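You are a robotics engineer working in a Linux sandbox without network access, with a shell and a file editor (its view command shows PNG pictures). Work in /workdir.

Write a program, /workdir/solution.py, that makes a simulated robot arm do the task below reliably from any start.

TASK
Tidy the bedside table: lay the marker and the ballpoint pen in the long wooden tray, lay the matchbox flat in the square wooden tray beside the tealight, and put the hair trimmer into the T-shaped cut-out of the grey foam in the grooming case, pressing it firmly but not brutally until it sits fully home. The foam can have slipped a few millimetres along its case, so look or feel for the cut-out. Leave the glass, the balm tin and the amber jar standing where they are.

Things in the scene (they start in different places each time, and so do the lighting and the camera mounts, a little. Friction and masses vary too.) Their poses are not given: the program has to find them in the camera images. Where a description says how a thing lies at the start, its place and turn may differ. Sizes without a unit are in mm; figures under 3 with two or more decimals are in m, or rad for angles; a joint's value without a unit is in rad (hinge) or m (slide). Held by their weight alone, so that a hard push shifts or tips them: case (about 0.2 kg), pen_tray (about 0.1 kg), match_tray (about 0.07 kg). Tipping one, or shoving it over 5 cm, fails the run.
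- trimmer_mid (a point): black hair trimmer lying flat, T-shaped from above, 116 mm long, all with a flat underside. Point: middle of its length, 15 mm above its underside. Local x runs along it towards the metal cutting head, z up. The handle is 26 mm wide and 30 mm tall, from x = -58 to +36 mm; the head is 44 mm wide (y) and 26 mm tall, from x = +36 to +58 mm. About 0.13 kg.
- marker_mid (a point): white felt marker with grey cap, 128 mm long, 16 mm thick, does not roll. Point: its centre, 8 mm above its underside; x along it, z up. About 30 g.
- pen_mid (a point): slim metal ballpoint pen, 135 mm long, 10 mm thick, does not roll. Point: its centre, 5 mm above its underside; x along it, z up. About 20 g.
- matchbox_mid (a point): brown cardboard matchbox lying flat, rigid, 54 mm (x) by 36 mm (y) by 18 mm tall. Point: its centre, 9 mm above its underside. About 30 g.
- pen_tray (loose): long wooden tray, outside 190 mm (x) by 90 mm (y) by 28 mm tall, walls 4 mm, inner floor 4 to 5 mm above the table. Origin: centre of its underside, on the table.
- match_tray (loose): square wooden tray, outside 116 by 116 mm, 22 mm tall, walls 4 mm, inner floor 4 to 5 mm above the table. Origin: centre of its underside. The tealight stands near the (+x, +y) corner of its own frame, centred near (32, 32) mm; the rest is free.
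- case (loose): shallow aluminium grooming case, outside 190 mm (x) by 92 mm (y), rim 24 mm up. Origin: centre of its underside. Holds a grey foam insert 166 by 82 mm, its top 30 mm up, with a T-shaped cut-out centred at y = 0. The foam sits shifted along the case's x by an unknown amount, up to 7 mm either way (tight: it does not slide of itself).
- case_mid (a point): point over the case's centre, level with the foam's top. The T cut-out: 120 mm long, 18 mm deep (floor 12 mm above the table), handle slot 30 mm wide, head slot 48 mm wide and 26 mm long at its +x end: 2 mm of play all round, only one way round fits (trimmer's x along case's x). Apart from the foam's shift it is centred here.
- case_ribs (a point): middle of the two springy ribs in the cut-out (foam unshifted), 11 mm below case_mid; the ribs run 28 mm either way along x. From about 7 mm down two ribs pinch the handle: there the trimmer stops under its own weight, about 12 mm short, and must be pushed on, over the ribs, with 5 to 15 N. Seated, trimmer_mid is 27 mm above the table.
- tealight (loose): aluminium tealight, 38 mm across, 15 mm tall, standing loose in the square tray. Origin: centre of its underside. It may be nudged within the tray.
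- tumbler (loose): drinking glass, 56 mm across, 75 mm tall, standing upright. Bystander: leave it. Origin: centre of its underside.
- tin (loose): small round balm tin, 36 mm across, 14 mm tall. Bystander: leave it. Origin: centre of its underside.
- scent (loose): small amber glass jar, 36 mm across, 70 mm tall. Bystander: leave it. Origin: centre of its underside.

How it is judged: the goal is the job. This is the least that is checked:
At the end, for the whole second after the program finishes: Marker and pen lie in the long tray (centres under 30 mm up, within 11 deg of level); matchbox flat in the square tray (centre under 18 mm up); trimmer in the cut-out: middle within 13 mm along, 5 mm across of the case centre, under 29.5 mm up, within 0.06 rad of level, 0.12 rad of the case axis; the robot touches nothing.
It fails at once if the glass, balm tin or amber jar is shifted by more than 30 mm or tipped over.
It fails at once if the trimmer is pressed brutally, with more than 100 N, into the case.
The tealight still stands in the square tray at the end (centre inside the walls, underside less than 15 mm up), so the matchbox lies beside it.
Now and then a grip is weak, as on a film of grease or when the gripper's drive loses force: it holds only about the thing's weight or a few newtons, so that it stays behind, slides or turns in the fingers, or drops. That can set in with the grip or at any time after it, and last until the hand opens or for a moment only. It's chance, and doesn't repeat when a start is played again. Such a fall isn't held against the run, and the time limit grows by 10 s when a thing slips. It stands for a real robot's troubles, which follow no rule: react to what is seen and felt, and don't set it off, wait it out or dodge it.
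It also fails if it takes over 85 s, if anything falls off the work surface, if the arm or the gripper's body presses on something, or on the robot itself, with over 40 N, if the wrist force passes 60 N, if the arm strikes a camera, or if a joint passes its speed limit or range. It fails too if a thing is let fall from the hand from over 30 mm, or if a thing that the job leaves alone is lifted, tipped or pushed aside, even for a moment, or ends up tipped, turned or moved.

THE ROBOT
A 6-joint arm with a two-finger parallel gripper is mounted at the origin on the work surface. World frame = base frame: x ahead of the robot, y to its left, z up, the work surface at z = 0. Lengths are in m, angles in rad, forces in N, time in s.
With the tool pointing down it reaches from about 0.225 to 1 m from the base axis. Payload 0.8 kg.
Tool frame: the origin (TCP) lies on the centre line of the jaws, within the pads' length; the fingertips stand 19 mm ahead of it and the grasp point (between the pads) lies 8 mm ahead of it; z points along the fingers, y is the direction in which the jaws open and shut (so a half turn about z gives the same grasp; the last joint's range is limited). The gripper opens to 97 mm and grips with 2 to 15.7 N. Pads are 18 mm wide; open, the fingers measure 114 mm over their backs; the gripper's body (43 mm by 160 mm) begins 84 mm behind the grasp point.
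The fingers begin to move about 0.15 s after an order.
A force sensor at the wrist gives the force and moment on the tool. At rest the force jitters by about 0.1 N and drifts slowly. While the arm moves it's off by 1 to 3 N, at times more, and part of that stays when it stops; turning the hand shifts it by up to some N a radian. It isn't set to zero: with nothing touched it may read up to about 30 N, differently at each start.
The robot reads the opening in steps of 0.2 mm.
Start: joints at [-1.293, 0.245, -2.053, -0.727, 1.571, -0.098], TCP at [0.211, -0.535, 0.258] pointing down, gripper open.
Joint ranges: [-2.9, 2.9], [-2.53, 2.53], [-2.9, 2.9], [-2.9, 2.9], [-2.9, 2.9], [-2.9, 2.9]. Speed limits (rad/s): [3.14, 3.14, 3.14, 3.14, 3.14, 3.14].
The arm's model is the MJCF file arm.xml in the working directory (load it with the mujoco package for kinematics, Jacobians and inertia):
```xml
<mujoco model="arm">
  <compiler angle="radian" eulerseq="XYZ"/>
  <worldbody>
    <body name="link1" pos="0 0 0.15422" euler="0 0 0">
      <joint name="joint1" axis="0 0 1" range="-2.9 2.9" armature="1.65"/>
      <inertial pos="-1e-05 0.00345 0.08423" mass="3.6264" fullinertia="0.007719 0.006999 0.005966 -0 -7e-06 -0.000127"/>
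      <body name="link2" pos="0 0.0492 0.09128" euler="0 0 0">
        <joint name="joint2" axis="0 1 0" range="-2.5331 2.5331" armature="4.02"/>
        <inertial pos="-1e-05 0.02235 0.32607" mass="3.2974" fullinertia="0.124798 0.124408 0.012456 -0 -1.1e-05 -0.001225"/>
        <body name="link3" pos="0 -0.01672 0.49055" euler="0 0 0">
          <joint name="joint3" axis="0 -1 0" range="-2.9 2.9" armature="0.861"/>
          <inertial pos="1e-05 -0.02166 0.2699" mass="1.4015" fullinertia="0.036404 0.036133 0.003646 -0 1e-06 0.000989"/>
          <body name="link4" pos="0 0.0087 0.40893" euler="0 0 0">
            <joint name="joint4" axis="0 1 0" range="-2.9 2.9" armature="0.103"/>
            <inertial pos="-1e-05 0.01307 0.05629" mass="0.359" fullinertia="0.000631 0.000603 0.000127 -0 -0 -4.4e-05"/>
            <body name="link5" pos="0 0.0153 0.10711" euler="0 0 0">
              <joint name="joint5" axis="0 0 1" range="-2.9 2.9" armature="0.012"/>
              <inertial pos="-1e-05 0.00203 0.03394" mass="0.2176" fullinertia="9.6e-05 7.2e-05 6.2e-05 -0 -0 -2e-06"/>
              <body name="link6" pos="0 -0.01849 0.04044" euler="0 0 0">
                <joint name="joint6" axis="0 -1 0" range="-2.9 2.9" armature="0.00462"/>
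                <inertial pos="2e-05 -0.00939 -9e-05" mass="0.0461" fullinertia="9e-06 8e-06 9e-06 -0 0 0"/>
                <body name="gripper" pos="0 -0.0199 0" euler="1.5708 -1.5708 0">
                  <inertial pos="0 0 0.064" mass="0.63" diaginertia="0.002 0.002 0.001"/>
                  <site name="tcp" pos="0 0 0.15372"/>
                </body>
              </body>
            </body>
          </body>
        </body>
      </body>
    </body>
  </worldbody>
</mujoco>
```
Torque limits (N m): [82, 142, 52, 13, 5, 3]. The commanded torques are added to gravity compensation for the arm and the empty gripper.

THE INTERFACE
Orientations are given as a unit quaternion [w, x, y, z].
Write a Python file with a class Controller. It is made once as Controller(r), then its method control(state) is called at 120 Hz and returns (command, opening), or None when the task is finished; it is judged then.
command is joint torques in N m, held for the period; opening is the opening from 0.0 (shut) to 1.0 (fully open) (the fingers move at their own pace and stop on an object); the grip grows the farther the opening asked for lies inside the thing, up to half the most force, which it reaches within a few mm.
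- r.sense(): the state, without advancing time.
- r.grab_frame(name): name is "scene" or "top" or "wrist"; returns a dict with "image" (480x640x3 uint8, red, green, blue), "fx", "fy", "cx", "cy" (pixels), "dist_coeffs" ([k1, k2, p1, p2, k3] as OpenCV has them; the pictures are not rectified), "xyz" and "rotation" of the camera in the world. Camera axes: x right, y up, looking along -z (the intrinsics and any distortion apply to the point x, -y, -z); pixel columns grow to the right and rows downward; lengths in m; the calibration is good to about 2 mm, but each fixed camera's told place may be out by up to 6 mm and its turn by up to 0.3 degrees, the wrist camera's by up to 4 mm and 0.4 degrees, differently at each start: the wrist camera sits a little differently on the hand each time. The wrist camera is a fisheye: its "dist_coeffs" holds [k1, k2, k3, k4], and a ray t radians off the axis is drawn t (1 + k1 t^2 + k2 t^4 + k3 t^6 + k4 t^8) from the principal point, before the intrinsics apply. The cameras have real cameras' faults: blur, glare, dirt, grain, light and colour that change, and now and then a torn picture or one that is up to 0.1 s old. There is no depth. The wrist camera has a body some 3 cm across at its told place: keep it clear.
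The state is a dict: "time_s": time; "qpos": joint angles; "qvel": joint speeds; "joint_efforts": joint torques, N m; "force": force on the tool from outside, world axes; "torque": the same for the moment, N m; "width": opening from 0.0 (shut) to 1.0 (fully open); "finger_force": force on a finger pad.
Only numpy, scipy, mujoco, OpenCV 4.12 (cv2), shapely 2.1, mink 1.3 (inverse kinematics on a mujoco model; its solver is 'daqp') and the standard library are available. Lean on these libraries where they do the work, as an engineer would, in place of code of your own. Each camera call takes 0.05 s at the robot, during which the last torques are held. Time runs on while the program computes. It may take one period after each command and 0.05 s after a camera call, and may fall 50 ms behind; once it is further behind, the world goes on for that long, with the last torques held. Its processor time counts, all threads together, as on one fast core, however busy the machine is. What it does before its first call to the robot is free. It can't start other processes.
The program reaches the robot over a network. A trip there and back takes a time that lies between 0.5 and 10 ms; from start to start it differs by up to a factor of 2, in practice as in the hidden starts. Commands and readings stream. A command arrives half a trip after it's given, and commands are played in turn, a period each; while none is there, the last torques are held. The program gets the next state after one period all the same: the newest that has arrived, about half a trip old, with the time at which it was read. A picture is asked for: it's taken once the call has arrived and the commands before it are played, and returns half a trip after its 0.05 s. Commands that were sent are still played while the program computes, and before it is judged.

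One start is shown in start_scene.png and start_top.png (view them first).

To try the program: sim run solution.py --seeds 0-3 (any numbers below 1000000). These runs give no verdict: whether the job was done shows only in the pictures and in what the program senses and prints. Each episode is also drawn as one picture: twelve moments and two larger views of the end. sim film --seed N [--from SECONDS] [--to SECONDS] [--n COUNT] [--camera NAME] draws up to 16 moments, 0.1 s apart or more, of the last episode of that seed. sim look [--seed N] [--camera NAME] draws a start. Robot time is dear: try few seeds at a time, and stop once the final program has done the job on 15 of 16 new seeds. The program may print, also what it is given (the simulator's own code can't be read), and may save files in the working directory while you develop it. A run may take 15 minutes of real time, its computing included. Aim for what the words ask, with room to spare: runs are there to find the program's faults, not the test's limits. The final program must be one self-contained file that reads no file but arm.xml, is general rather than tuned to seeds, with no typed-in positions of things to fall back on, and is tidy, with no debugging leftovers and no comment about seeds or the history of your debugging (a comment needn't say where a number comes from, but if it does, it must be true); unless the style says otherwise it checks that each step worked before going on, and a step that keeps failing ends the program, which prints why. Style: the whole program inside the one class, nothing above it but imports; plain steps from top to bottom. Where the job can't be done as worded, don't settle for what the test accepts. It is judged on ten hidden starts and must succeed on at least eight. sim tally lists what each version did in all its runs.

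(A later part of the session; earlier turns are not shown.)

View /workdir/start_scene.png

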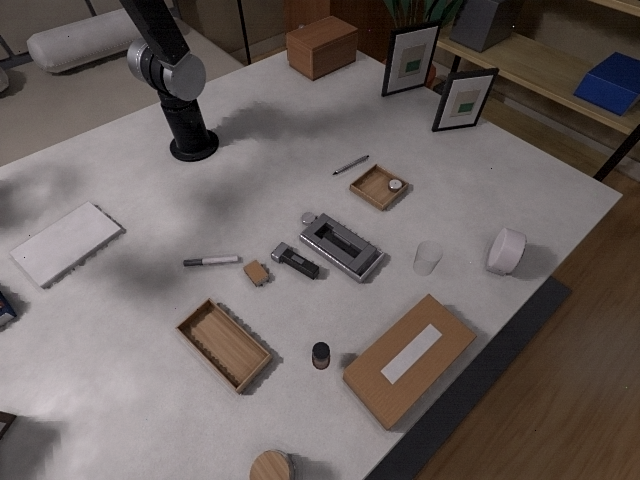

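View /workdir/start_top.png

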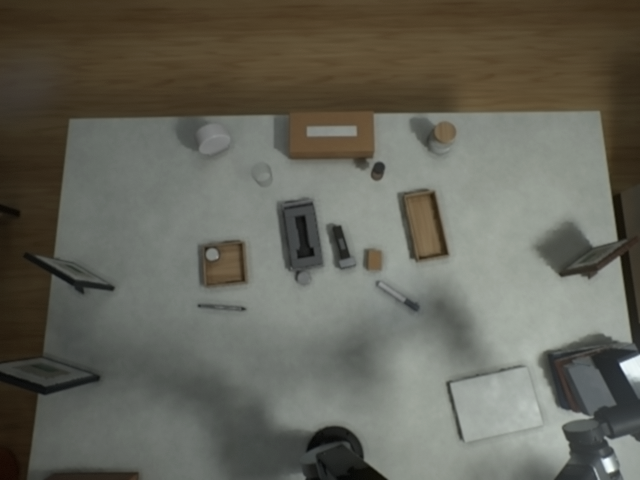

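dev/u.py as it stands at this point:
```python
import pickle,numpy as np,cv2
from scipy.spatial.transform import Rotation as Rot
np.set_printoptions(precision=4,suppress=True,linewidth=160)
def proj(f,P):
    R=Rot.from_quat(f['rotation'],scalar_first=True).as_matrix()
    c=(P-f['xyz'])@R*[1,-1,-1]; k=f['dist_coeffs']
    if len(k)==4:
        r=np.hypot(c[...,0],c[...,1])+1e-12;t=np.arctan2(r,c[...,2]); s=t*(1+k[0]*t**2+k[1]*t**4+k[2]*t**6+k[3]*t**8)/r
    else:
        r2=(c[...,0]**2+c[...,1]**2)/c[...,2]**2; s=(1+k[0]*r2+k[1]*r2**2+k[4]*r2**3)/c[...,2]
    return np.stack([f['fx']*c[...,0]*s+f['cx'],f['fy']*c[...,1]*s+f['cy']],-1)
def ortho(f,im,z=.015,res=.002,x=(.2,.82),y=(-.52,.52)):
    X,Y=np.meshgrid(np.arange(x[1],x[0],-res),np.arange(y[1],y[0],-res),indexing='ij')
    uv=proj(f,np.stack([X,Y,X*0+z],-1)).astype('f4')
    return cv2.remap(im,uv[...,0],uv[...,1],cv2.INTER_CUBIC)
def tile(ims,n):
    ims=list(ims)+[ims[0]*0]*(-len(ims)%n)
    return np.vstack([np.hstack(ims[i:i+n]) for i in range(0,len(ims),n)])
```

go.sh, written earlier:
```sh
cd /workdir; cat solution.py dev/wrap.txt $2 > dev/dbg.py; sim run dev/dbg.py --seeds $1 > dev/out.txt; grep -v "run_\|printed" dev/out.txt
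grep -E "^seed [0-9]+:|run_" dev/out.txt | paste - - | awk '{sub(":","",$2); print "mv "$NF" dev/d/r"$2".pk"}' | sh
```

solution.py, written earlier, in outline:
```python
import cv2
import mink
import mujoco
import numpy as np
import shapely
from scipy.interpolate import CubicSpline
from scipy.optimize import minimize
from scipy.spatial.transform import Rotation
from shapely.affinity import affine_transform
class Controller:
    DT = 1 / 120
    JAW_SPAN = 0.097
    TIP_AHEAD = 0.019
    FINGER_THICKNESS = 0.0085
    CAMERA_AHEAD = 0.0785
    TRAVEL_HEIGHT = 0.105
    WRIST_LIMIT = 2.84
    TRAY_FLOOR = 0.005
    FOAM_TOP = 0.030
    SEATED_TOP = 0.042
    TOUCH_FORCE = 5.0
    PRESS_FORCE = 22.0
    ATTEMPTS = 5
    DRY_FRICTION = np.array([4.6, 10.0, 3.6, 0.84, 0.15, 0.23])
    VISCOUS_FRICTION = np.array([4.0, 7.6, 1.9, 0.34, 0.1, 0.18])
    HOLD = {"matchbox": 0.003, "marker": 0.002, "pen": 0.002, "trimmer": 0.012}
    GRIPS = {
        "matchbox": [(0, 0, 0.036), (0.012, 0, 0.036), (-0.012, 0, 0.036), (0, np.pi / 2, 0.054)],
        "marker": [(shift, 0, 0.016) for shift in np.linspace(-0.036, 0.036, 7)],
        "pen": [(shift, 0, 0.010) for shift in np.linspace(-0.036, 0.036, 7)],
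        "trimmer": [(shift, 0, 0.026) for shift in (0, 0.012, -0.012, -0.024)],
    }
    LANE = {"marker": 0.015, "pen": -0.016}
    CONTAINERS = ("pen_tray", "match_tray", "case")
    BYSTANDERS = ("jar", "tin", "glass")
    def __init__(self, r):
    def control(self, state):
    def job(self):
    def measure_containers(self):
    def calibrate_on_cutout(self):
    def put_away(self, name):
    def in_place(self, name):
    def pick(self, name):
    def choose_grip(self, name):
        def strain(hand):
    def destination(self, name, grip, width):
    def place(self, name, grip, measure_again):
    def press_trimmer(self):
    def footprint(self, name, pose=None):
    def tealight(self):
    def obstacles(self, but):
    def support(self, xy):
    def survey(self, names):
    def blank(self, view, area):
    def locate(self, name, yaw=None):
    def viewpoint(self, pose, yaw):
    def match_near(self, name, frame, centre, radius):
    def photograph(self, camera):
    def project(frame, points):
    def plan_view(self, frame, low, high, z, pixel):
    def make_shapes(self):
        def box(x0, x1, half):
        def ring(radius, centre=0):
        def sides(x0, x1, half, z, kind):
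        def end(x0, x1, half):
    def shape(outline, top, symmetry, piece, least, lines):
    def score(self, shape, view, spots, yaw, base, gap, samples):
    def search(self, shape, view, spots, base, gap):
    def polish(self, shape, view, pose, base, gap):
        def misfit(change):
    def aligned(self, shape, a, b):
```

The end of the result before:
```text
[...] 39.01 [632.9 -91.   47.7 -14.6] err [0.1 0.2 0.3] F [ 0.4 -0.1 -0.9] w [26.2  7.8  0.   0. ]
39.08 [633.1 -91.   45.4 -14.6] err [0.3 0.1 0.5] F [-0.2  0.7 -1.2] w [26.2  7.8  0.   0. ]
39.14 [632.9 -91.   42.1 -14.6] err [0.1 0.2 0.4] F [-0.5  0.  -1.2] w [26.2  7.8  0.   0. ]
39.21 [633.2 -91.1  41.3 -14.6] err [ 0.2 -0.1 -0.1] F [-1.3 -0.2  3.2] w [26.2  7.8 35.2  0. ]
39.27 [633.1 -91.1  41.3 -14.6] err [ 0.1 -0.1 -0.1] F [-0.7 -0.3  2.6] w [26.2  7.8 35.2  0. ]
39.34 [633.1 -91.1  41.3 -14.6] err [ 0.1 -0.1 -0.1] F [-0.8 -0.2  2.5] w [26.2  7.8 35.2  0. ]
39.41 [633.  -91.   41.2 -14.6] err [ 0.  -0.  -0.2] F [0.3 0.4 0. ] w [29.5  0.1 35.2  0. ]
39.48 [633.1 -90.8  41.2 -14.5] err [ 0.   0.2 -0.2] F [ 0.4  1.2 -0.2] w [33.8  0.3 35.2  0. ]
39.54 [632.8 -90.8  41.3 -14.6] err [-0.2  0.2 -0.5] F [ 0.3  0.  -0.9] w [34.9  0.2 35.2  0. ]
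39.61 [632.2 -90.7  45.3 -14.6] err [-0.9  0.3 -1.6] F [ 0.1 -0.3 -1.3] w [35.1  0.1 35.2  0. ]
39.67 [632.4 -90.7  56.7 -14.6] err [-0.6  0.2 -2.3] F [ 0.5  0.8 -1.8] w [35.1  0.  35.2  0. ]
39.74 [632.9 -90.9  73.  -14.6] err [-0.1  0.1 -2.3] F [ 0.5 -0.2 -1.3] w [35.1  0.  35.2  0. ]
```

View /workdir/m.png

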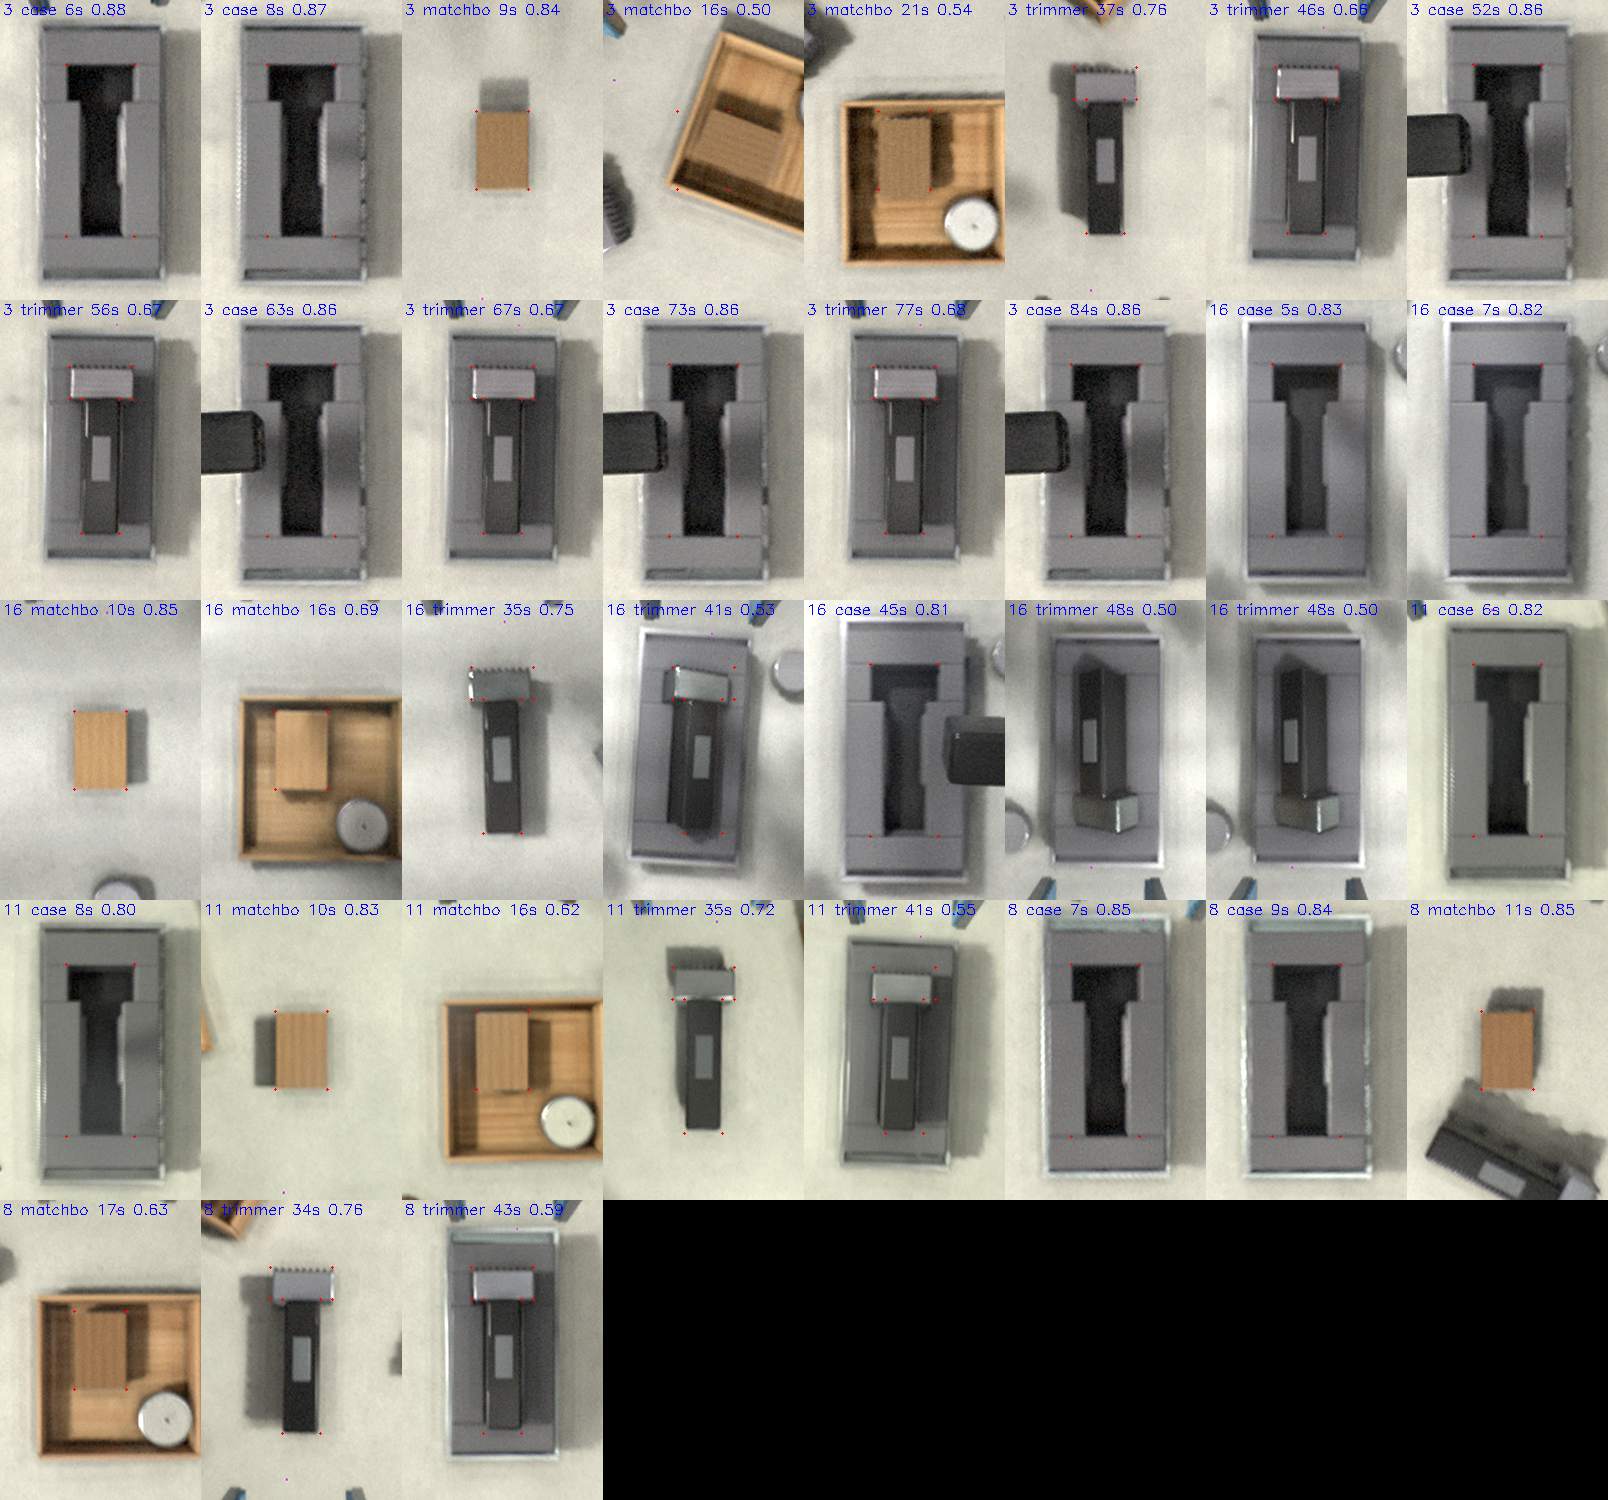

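```bash
cd /workdir; cat > dev/t5.py <<'E'
from u import *
import sys,shapely;sys.path.insert(0,'.')
import solution
c=solution.Controller(None)
dark,light,brown,grey,edge=np.array([(-1,0,0,0),(1,0,0,0),(0,1.5,0,0),(0,-1,0,0),(0,0,1,0)]);plain,tint=-.5*edge,np.array([0,0,0,1.5])
box=lambda x0,x1,h:[(x0,-h),(x1,-h),(x1,h),(x0,h),(x0,-h)]
btn=c.shape(box(-58,58,13),30,1,15,0,[(box(-21,9,6),30,light,0)])
hd=c.shape(box(-58,58,13),30,1,24,0,[(box(-58,36,13),30,dark,0)])
tr2=c.shape(box(-58,58,13),30,1,24,0,[(box(-58,36,13),30,dark,0),*2*[(box(-21,9,6),30,light,0)],([(36,-13),(36,-22),(58,-22),(58,22),(36,22),(36,13)],26,edge,0)])
def sr(sh,f,ce,r,base,bl=None):
    v=c.plan_view(f,ce-r-.12,ce+r+.12,base+sh['top'],.001);sp=v['xy'][::3,::3].reshape(-1,2);sp=sp[np.linalg.norm(sp-ce,axis=1)<r]
    if bl is not None: v['tone'][shapely.contains_xy(bl,v['xy'][...,0],v['xy'][...,1])]=np.nan
    return max(c.search(sh,v,sp,base,.003),key=lambda m:m[0]),v
MB={'a':c.shape(box(-27,27,18),18,2,18,0,[(box(-27,27,18),18,1.5*edge+2*tint,0),(box(-20,20,11),18,plain*2,0)]),
    'b':c.shape(box(-27,27,18),18,2,18,0,[(box(-27,27,18),18,1.5*edge+2*tint,0),(box(-20,20,11),18,2*plain-tint,0),([(-18,0),(18,0)],18,2*plain-tint,5),([(0,-12),(0,12)],18,2*plain-tint,9)]),
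    'c':c.shape(box(-27,27,18),18,2,18,0,[(box(-27,27,18),18,.7*edge+tint,0),(box(-20,20,11),18,2*plain-tint,0)])}
for s in sys.argv[1:]:
    F,L,M,P=pickle.load(open(f'dev/d/r{s}.pk','rb'))
    for n,i,ce,r,p,sc,poses in M:
        f=dict(F[i],image=F[i]['image'].astype('f4'));c.poses=poses
        if n in('trimmer','case') and r<.1:
            base=c.support(ce);(s2,q),v=sr(tr2,f,ce,r,base)
            sb,b=c.polish(btn,v,q,base,.0015);h=c.polish(hd,v,q,base,.0015)[1]
            print(s,n,base,'%.2f %.2f btn %.2f'%(sc,s2,sb),'old-btn',None if p is None else (c.relative(b,p)*1000).round(1),'handle-btn',(c.relative(b,h)*1000).round(1),'in case',(c.relative(poses['case'],b)*1000).round(1) if base else '')
        if n=='match_tray' or n=='matchbox' and c.support(ce):
            if n=='match_tray': c.poses=dict(poses,match_tray=p);ce=c.compose(p,(-.016,-.016,0))[:2]
            a=c.footprint('match_tray');bl=(a.buffer(.003)-a.buffer(-.006))|c.tealight().buffer(.002)
            out=''
            for k,sh in MB.items():
                (s2,q),v=sr(sh,f,ce,.035,.005,bl);out+=f'  {k} {s2:.2f} {((q[:2]-ce)*1000).round()}'
            print(s,n,out)
E
python dev/t5.py 0 1 2 3 8 11 12 16 | sort -k2,2 -s
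```

```text
0 case 0.026 0.82 0.36 btn 0.16 old-btn [ 12.2   0.4 -13. ] handle-btn [  2.8   0.7 -18.9] in case [ 23.5  10.7 157.8]
0 case 0.026 0.83 0.38 btn 0.40 old-btn [  11.7   14.5 2956.5] handle-btn [ -0.7   2.6 221.5] in case [    8.7    16.3 -2957.1]
0 case 0.026 0.83 0.38 btn 0.39 old-btn [  13.7   12.5 2901.9] handle-btn [ 3.7  5.  85.6] in case [    9.2    13.5 -2903. ]
1 case 0.026 0.86 0.56 btn 0.52 old-btn [ 21.8  -1.9 -30.3] handle-btn [-0.5  0.  -2.1] in case [-26.3   5.8  31.1]
1 case 0.026 0.86 0.50 btn 0.43 old-btn [  7.5   0.4 -42.8] handle-btn [ -0.5   0.7 -21.5] in case [-4.4  3.9 42.8]
2 case 0.026 0.80 0.38 btn 0.16 old-btn [ 9.7  0.2 -6.1] handle-btn [ 0.4  1.1 10.1] in case [-0.1  6.9  5.3]
2 case 0.026 0.78 0.37 btn 0.08 old-btn [  6.9   0.9 -16.9] handle-btn [  1.5   0.9 -11.6] in case [-10.5  -0.7  15.9]
3 case 0.026 0.88 0.41 btn 0.34 old-btn [   24.3    10.3 -2762.6] handle-btn [-0.2  2.1 43.8] in case [  27.3    1.3 2752.2]
3 case 0.026 0.87 0.44 btn 0.39 old-btn [   24.1     7.  -2749. ] handle-btn [ 0.5  0.5 59.4] in case [  27.    -3.  2750.6]
3 case 0.026 0.86 0.50 btn 0.59 old-btn [-21.8 -18.6 -16.6] handle-btn [ -5.2  -2.4 -99. ] in case [20.9 18.4 19.2]
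3 case 0.026 0.86 0.48 btn 0.33 old-btn [ 7.5  1.3 75. ] handle-btn [-1.3  0.9 78.7] in case [-10.2  -1.6 -74.3]
3 case 0.026 0.86 0.51 btn 0.61 old-btn [ -22.4  -14.2 -200.1] handle-btn [  -1.    -2.4 -302.6] in case [ 16.8  17.7 200.5]
3 case 0.026 0.86 0.51 btn 0.61 old-btn [ -23.3  -15.2 -156.5] handle-btn [  -5.    -1.  -222.7] in case [ 18.5  18.  157.5]
8 case 0.026 0.85 0.43 btn 0.27 old-btn [ 6.2 -1.1 21.7] handle-btn [-2.6  0.9 52.5] in case [ -6.1  -0.6 -58. ]
8 case 0.026 0.84 0.38 btn 0.45 old-btn [   13.     -8.6 -2723.5] handle-btn [ 5.4  1.4 22.8] in case [   9.6  -11.8 2725.5]
11 case 0.026 0.82 0.35 btn 0.40 old-btn [   27.4     5.9 -2298.7] handle-btn [ 3.   1.7 45.5] in case [  18.9  -14.3 2291.5]
11 case 0.026 0.80 0.38 btn 0.13 old-btn [ 3.6  0.9 10.6] handle-btn [-5.7  1.  21.1] in case [ -8.   -1.6 -13.8]
12 case 0.026 0.88 0.51 btn 0.37 old-btn [18.7 -0.2 -2.6] handle-btn [ 0.4  1.  60.1] in case [-22.3   6.1 -12.9]
12 case 0.026 0.89 0.46 btn 0.49 old-btn [   20.3     7.8 -2756.1] handle-btn [-0.1 -0.7 43.8] in case [  25.5   -1.9 2755.2]
16 case 0.026 0.83 0.47 btn 0.24 old-btn [  4.3  -1.1 -25. ] handle-btn [  2.1   0.8 -18.9] in case [-8.5  0.2 27.9]
16 case 0.026 0.82 0.45 btn 0.22 old-btn [ 9.5  1.2 93.7] handle-btn [  0.4   1.  110. ] in case [-12.   -0.7 -93.9]
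16 case 0.026 0.81 0.43 btn 0.26 old-btn [ 17.1  -1.3 -58.4] handle-btn [-1.2  0.9 -5.4] in case [-15.6  -2.2  69.9]
0 match_tray   a 0.42 [28. -7.]  b 0.54 [28. -7.]  c 0.36 [28. -7.]
1 match_tray   a 0.44 [ 8. 33.]  b 0.45 [17. -1.]  c 0.36 [0. 1.]
2 match_tray   a 0.43 [ 9. -3.]  b 0.43 [-10.  12.]  c 0.41 [-10.  12.]
3 match_tray   a 0.50 [34. -9.]  b 0.63 [33. -8.]  c 0.51 [33. -8.]
8 match_tray   a 0.41 [31. -5.]  b 0.55 [31. -5.]  c 0.43 [31. -5.]
11 match_tray   a 0.43 [-2.  2.]  b 0.54 [13.  3.]  c 0.43 [-2.  2.]
12 match_tray   a 0.46 [ 8. -4.]  b 0.58 [34.  0.]  c 0.47 [ 8. -4.]
16 match_tray   a 0.48 [-6. -0.]  b 0.55 [ 33. -14.]  c 0.48 [ 33. -14.]
0 matchbox   a 0.91 [-1. -0.]  b 1.08 [-1.  0.]  c 0.89 [-1. -0.]
1 matchbox   a 0.80 [-2. -0.]  b 0.85 [-2. -2.]  c 0.73 [-2. -0.]
2 matchbox   a 0.74 [ 2. -3.]  b 0.83 [ 3. -2.]  c 0.68 [ 1. -2.]
3 matchbox   a 0.81 [-1. -1.]  b 0.93 [-1. -2.]  c 0.75 [-3.  0.]
3 matchbox   a 0.86 [27.  5.]  b 0.96 [27.  5.]  c 0.79 [26.  5.]
8 matchbox   a 0.87 [-0. -1.]  b 1.03 [-1. -1.]  c 0.82 [-1. -1.]
11 matchbox   a 0.90 [ 1. -1.]  b 1.00 [ 0. -0.]  c 0.85 [ 1. -0.]
12 matchbox   a 0.87 [-1. -1.]  b 0.94 [-1. -1.]  c 0.81 [-1. -1.]
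16 matchbox   a 0.80 [-1.  0.]  b 0.84 [-0. -0.]  c 0.77 [-0. -0.]
0 trimmer 0.0 0.71 0.72 btn 0.70 old-btn [-0.8  0.  -0.7] handle-btn [ -0.2  -0.3 -10.9] in case 
0 trimmer 0.026 0.50 0.55 btn 0.74 old-btn [-1.3  0.9 -8.8] handle-btn [-0.1  1.4 -0.5] in case [ 0.   0.7 -5.6]
1 trimmer 0.0 0.71 0.72 btn 0.70 old-btn [ 0.4 -0.  -6.2] handle-btn [-0.  -0.  -4.9] in case 
1 trimmer 0.026 0.69 0.71 btn 0.76 old-btn [-1.4  1.2 19.4] handle-btn [-0.9  1.3 13.8] in case [-0.9  0.  -4.3]
2 trimmer 0.0 0.72 0.73 btn 0.70 old-btn [ -0.   -0.5 -11.5] handle-btn [-0.3 -0.1  6. ] in case 
2 trimmer 0.026 0.51 0.52 btn 0.71 old-btn [-2.   1.5  4.8] handle-btn [ -0.4  -4.  -13.1] in case [-0.3 -0.5  3.2]
3 trimmer 0.0 0.76 0.77 btn 0.79 old-btn [ 1.3  0.  -8. ] handle-btn [-0.   0.2 -0.6] in case 
3 trimmer 0.026 0.66 0.68 btn 0.74 old-btn [-0.3  0.5 -1.6] handle-btn [ -1.4  -3.8 -75.7] in case [-1.5 -0.  21.3]
3 trimmer 0.026 0.67 0.69 btn 0.74 old-btn [-0.3  0.4  9.9] handle-btn [-0.7  0.4 14.6] in case [-3.5  0.2  2.2]
3 trimmer 0.026 0.67 0.69 btn 0.74 old-btn [-0.3  0.4  6.9] handle-btn [-0.8  0.5 11. ] in case [-3.1  0.2  4.3]
3 trimmer 0.026 0.68 0.70 btn 0.73 old-btn [-0.1  0.4  3.5] handle-btn [-0.4  0.4  9.3] in case [-3.5  0.2  5.4]
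8 trimmer 0.0 0.76 0.77 btn 0.79 old-btn [ 0.2  0.3 15.4] handle-btn [ 0.1  0.  -1.1] in case 
8 trimmer 0.026 0.59 0.62 btn 0.75 old-btn [-1.6  1.   1.8] handle-btn [-0.3 -3.9 -5.4] in case [-0.2 -0.  -3.9]
11 trimmer 0.0 0.72 0.72 btn 0.69 old-btn [-1.5  0.6 13.3] handle-btn [-1.   0.4  2.3] in case 
11 trimmer 0.026 0.55 0.58 btn 0.71 old-btn [-0.5 -2.9 38. ] handle-btn [-0.2 -3.8  3.2] in case [ 1.4 -0.5 -3.4]
12 trimmer 0.0 0.74 0.76 btn 0.80 old-btn [ -1.6  -0.8 -27.6] handle-btn [-0.3 -0.1 -1.9] in case 
12 trimmer 0.026 0.69 0.71 btn 0.80 old-btn [-1.5  0.7  6.3] handle-btn [-1.7  0.8 19.4] in case [0.8 0.2 8.2]
16 trimmer 0.0 0.75 0.76 btn 0.75 old-btn [  0.   -0.5 -28.1] handle-btn [-0.5  0.   2.7] in case 
16 trimmer 0.026 0.53 0.57 btn 0.75 old-btn [-1.5 -0.9 44.9] handle-btn [ -2.9  -3.8 -16.2] in case [ 1.6 -7.5 13.2]
16 trimmer 0.026 0.50 0.53 btn 0.67 old-btn None handle-btn [  -2.8   -3.6 -105.5] in case [ -0.5 -10.6  12. ]
```

```bash
cd /workdir; cat > dev/x_slot.txt <<'E'

class Controller(Controller):
    def job(s):
        s.home=np.array(s.state['qpos']); s.goal=(s.home,np.zeros(6))
        yield from s.survey(s.CONTAINERS)
        p=yield from s.locate('case',0.)
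        side=np.sign(p[1])
        for yaw in (0,side*1.8):
            for off in [(0,0),(34,30),(60,30),(60,-30),(34,-30)]:
                c=s.compose(p,(off[0]/1000,off[1]/1000,0))
                yield from s.move(s.compose((c[0],c[1],yaw),(-.0785,0,0)),.095)
                f=yield from s.photograph('wrist'); s.F[-1].update(off=off,yaw=yaw)
E
mkdir -p dev/old; cp dev/d/r*.pk dev/old/; sh dev/go.sh 3,16,11,12 dev/x_slot.txt | grep ^seed; for s in 3 16 11 12; do mv dev/d/r$s.pk dev/d/slot$s.pk; done; cp dev/old/* dev/d/
cat > dev/t6.py <<'E'
from u import *
import sys,shapely;sys.path.insert(0,'.')
import solution
c=solution.Controller(None);dark=np.array((-1,0,0,0));box=[(0,0),(1,0),(60,60)]
def near(sd,end,sh):
    L=[[(-58,-15),(-30,-15)],[(36,-24),(58,-24)]]
    if end:L+=[[(60,-22),(60,14)]]
    if sh:L+=[[(34,-16),(34,-23)],[(34,23),(34,16)]]
    if sd>0:L=[[(x,-y) for x,y in l[::-1]] for l in L]
    return c.shape(box,30,1,16,0,[(l,30,dark,0) for l in L])
o=[]
for s in [3,16,11,12]:
    F,L,M,P=pickle.load(open(f'dev/d/slot{s}.pk','rb'));p=P['case']
    for f in F:
        if 'off' not in f: continue
        f=dict(f,image=f['image'].astype('f4'));v=c.plan_view(f,p[:2]-.1,p[:2]+.1,.03,.001);out=''
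        for lin in (0,1):
            if lin: v['tone'][...,0]=np.exp(v['tone'][...,0]-np.median(v['tone'][60:140,60:140,0]))
            sh=c.shapes['cutout'] if f['off'][0]==0 else near(f['off'][1],f['off'][0]==60,f['off'][0]==34)
            sc,q=c.polish(sh,v,p,0,.0015);out+=f'  {sc:.2f} {(c.relative(p,q)*1000).round(1)}'
        print(s,f['yaw'],f['off'],out)
        x,y,a=p;U,V=np.meshgrid(np.arange(.07,-.07,-.0004),np.arange(.035,-.035,-.0004),indexing='ij')
        uv=proj(f,np.stack([x+U*np.cos(a)-V*np.sin(a),y+U*np.sin(a)+V*np.cos(a),U*0+.03],-1)).astype('f4')
        r=cv2.remap(f['image'],uv,None,cv2.INTER_CUBIC); o.append(np.clip(r/np.percentile(r,90)*200,0,255).astype('u1')[...,::-1])
cv2.imwrite('m.png',tile(o,10))
E
python dev/t6.py
```

View /workdir/m.png

```text
seed 3: ran (12.73 s, 0.88 s of it while the program computed)
seed 16: ran (12.11 s, 0.88 s of it while the program computed)
seed 11: ran (13.23 s, 1.16 s of it while the program computed)
seed 12: ran (13.22 s, 1.03 s of it while the program computed)
seed 3 drawn, picture: /workdir/pics/film_39_3.png
seed 11 drawn, picture: /workdir/pics/film_39_11.png
seed 12 drawn, picture: /workdir/pics/film_39_12.png
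seed 16 drawn, picture: /workdir/pics/film_39_16.png
3 0 (0, 0)   0.82 [ 0.1 -0.   0.2]  0.76 [0. 0. 0.]
3 0 (34, 30)   0.85 [ 0.4 -1.3  3.7]  0.78 [-0.4 -0.9 -0.9]
3 0 (60, 30)   0.87 [-0.7 -1.6  2.1]  0.79 [-0.1 -1.   1.3]
3 0 (60, -30)   0.85 [-0.5 -0.2 -0. ]  0.78 [-0.2 -0.5  1.6]
3 0 (34, -30)   0.85 [ 0.5 -0.3 -1.6]  0.79 [ 0.1 -0.5  0.6]
3 1.8 (0, 0)   0.83 [ 2.1 -0.4 -0.2]  0.77 [ 1.9 -0.3  1.4]
3 1.8 (34, 30)   0.86 [ 2.2 -1.6 -1.8]  0.79 [ 1.8 -1.1 -2.3]
3 1.8 (60, 30)   0.86 [ 1.5 -1.9 -0.3]  0.78 [ 1.9 -1.2  1.1]
3 1.8 (60, -30)   0.86 [ 1.6 -0.2 -3. ]  0.79 [ 1.9 -0.7 -2.2]
3 1.8 (34, -30)   0.85 [ 2.3 -0.3 -5.5]  0.78 [ 2.  -0.7 -5.7]
16 0 (0, 0)   0.76 [ 0.3  0.1 -1.2]  0.74 [0.2 0.  0.8]
16 0 (34, 30)   0.84 [ 0.3 -1.  -0.1]  0.80 [-0.1 -0.5 -5.9]
16 0 (60, 30)   0.84 [-0.6 -0.9 -0.1]  0.80 [-0.4 -0.5 -5.8]
16 0 (60, -30)   0.80 [-0.5 -0.   2.8]  0.76 [-0.3 -0.1  2.1]
16 0 (34, -30)   0.81 [ 0.7 -0.   2.4]  0.76 [ 0.3 -0.   2.1]
16 -1.8 (0, 0)   0.77 [-2.4 -0.5 -3.8]  0.72 [-2.3 -0.4 -3.7]
16 -1.8 (34, 30)   0.83 [-1.8 -1.1  0.9]  0.76 [-2.1 -0.9 -1.1]
16 -1.8 (60, 30)   0.85 [-3.1 -1.4 -7.1]  0.77 [-2.5 -1.   0.7]
16 -1.8 (60, -30)   0.79 [-2.5 -0.1  2. ]  0.73 [-2.4 -0.9  1.3]
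16 -1.8 (34, -30)   0.77 [-1.5 -0.1  2. ]  0.72 [-1.8 -0.9 -0.3]
11 0 (0, 0)   0.75 [0. 0. 0.]  0.71 [0. 0. 0.]
11 0 (34, 30)   0.83 [ 0.3 -1.2  0. ]  0.75 [ 0.1 -0.6 -2.5]
11 0 (60, 30)   0.85 [-0.5 -1.4 -2.2]  0.76 [-0.2 -0.9 -2.4]
11 0 (60, -30)   0.80 [-0.3 -0.2 -2.4]  0.75 [ 0.1 -0.6  0.1]
11 0 (34, -30)   0.80 [ 0.3 -0.2 -1.2]  0.75 [ 0.1 -0.6 -0.6]
11 1.8 (0, 0)   0.74 [-4.1 -0.7 -2.9]  0.72 [-4.1 -0.7 -2.2]
11 1.8 (34, 30)   0.79 [-3.5 -1.5 -5.3]  0.74 [-3.7 -1.2 -3. ]
11 1.8 (60, 30)   0.79 [-4.2 -1.6 -1.5]  0.72 [-4.1 -1.3 -3. ]
11 1.8 (60, -30)   0.80 [-4.4 -0.9 -2.4]  0.75 [-4.  -1.2 -3.1]
11 1.8 (34, -30)   0.79 [-3.3 -1.  -3.8]  0.74 [-3.7 -1.2 -2.9]
12 0 (0, 0)   0.83 [0.  0.1 0.7]  0.77 [0.  0.  1.9]
12 0 (34, 30)   0.88 [ 0.2 -1.   5.1]  0.82 [-0.2 -0.5  3.7]
12 0 (60, 30)   0.89 [-1.4 -1.1  1.3]  0.81 [-0.6 -0.5  1.4]
12 0 (60, -30)   0.85 [-1.   0.1  7.2]  0.78 [-0.6 -0.3  7.5]
12 0 (34, -30)   0.86 [ 0.7 -0.   6.8]  0.79 [ 0.3 -0.3  7.6]
12 1.8 (0, 0)   0.83 [ 3.8 -1.6 -0.1]  0.76 [ 3.6 -1.5  1.9]
12 1.8 (34, 30)   0.87 [ 3.6 -2.7  4.5]  0.78 [ 3.1 -2.   2.9]
12 1.8 (60, 30)   0.88 [ 2.2 -2.7  0.1]  0.80 [ 2.7 -2.   1.4]
12 1.8 (60, -30)   0.85 [ 2.3 -1.5  9.9]  0.79 [ 3.  -1.8  7.9]
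12 1.8 (34, -30)   0.83 [ 3.6 -1.4  7.6]  0.76 [ 3.3 -1.7  6. ]
```

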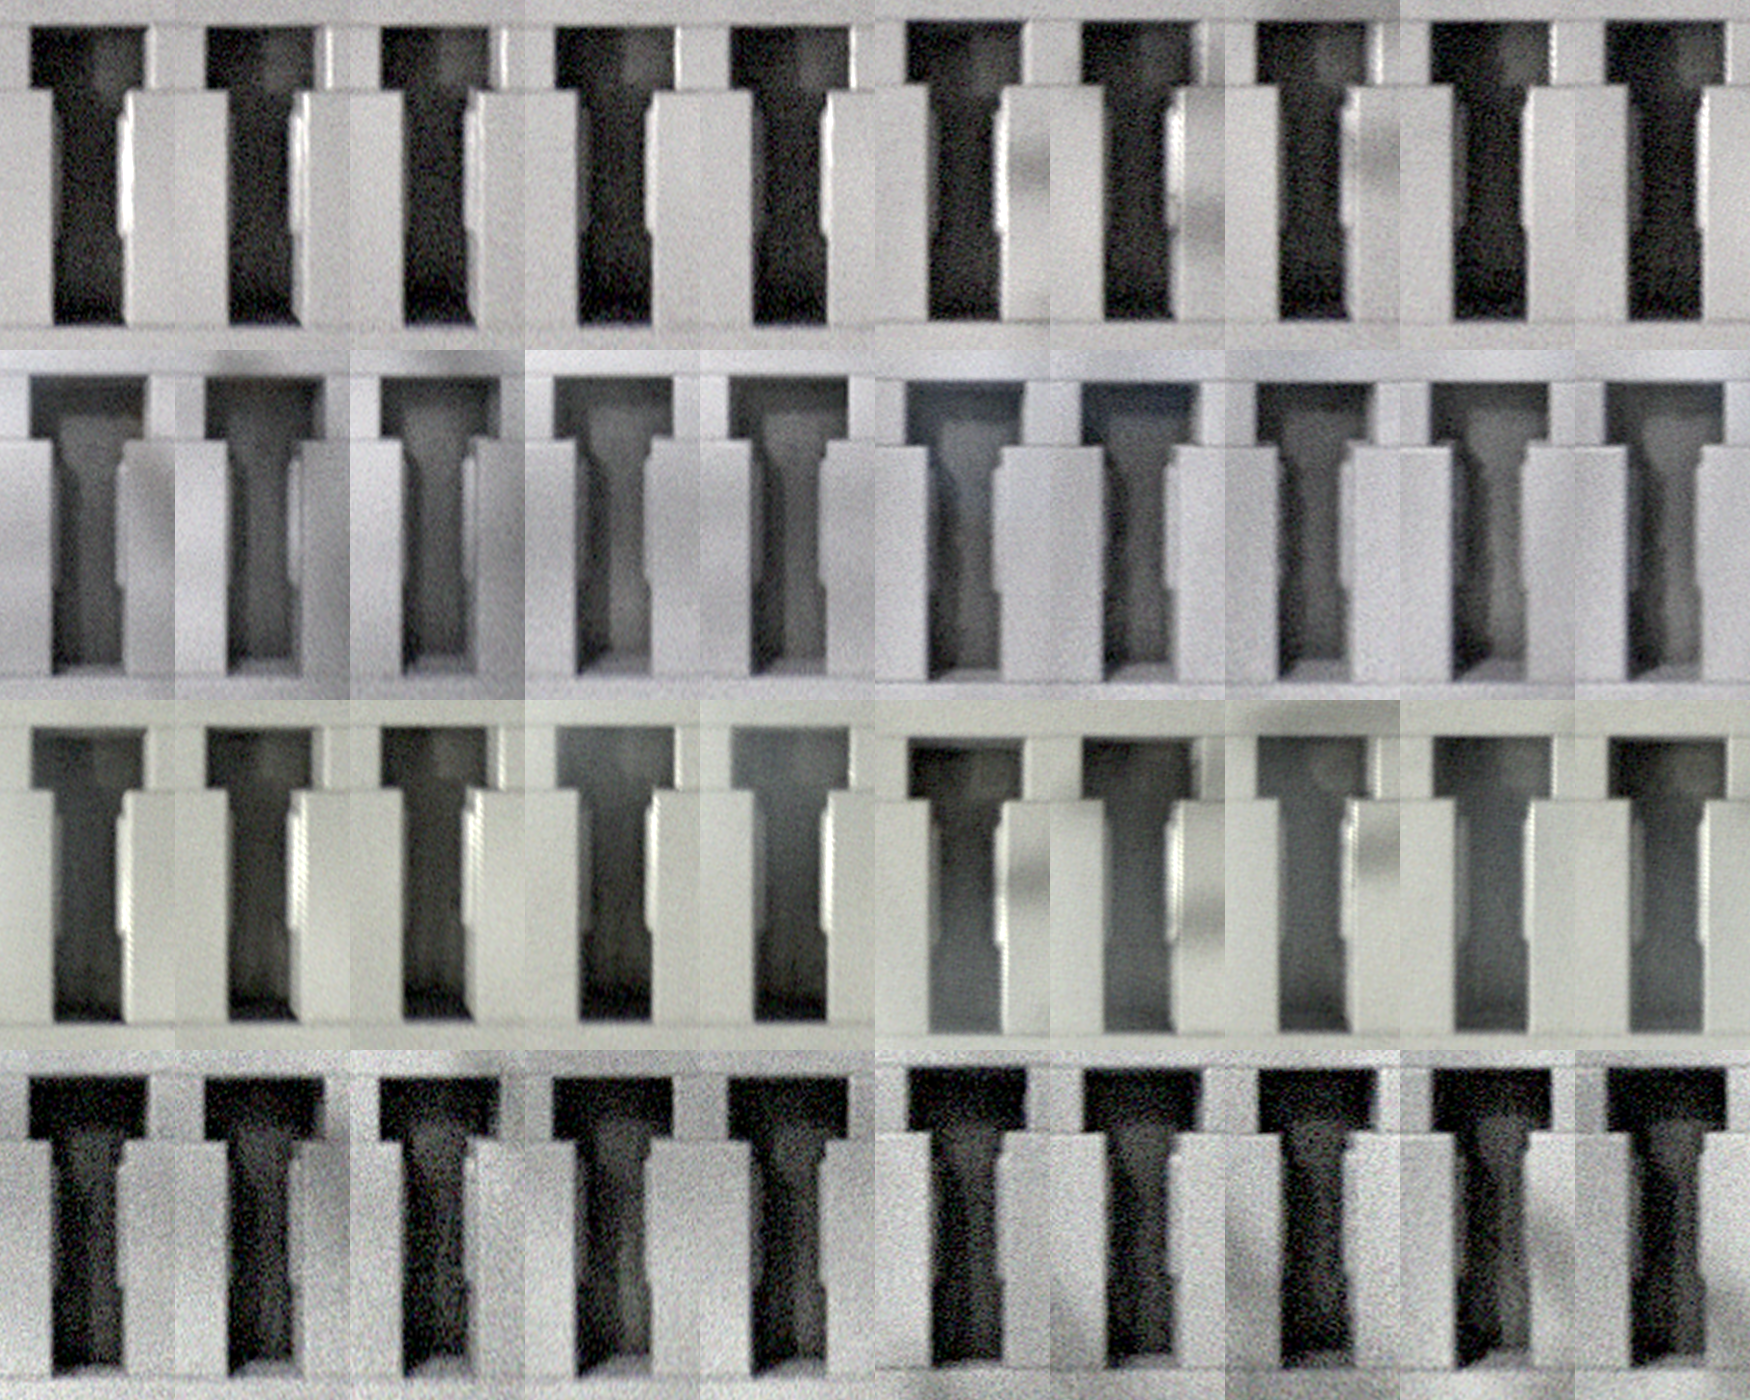

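```bash
cd /workdir; cat > dev/t7.py <<'E'
from u import *
import sys,shapely;sys.path.insert(0,'.')
import solution
c=solution.Controller(None);light=np.array((1,0,0,0))
box=lambda x0,x1,h:[(x0,-h),(x1,-h),(x1,h),(x0,h),(x0,-h)]
btn=c.shape(box(-58,58,13),30,1,15,0,[(box(-21,9,6),30,light,0)]);hd=c.shape(box(-58,58,13),30,1,15,0,[([(-15,13),(-58,13),(-58,-13),(-15,-13)],30,-light,0)]);o=[]
for s in sys.argv[1:]:
    F,L,M,P=pickle.load(open(f'dev/d/r{s}.pk','rb'))
    for n,i,ce,r,p,sc,poses in M:
        f=dict(F[i],image=F[i]['image'].astype('f4'));row=L[np.searchsorted(L[:,0],f['t'])-1]
        if row[-1]==0: continue
        h=row[[1,2,4]];base=row[3]-.009;v=c.plan_view(f,h[:2]-.1,h[:2]+.1,base+.03,.0007)
        for sh in btn,hd:
            sc,q=c.polish(sh,v,h+[0,0,np.pi],base,.002);sc,q=c.polish(sh,v,q,base,.001);print(s,'%.2f'%sc,(c.relative(h+[0,0,np.pi],q)*1000).round(1),end=' | ')
        print()
        x,y,a=h;U,V=np.meshgrid(np.arange(.07,-.07,-.0003),np.arange(.045,-.045,-.0003),indexing='ij')
        uv=proj(f,np.stack([x+U*np.cos(a)-V*np.sin(a),y+U*np.sin(a)+V*np.cos(a),U*0+base+.03],-1)).astype('f4')
        r=cv2.remap(f['image'],uv,None,cv2.INTER_CUBIC);r=np.clip(r/np.percentile(r,90)*220,0,255).astype('u1')[...,::-1].copy();r[::4,150]=(0,0,255);r[233,::4]=(0,0,255);o.append(r)
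cv2.imwrite('m.png',tile(o,len(o)))
E
python dev/t7.py 3 16
```

View /workdir/m.png

```text
3 0.78 [-0.5  0.1 -0. ] | 3 0.80 [-5.4  0.7 -4. ] | 
3 0.78 [-0.6  0.1 -2.5] | 3 0.80 [-5.5  0.7 -3.8] | 
3 0.78 [-1.1  0.1 -1.2] | 3 0.79 [ -5.6   0.3 -15.1] | 
3 0.78 [-0.5  0.1 -4.7] | 3 0.81 [-5.4  0.8  1. ] | 
16 0.75 [ -3.9  -1.9 -59.1] | 16 0.68 [ -2.9   3.8 -24.7] |
```

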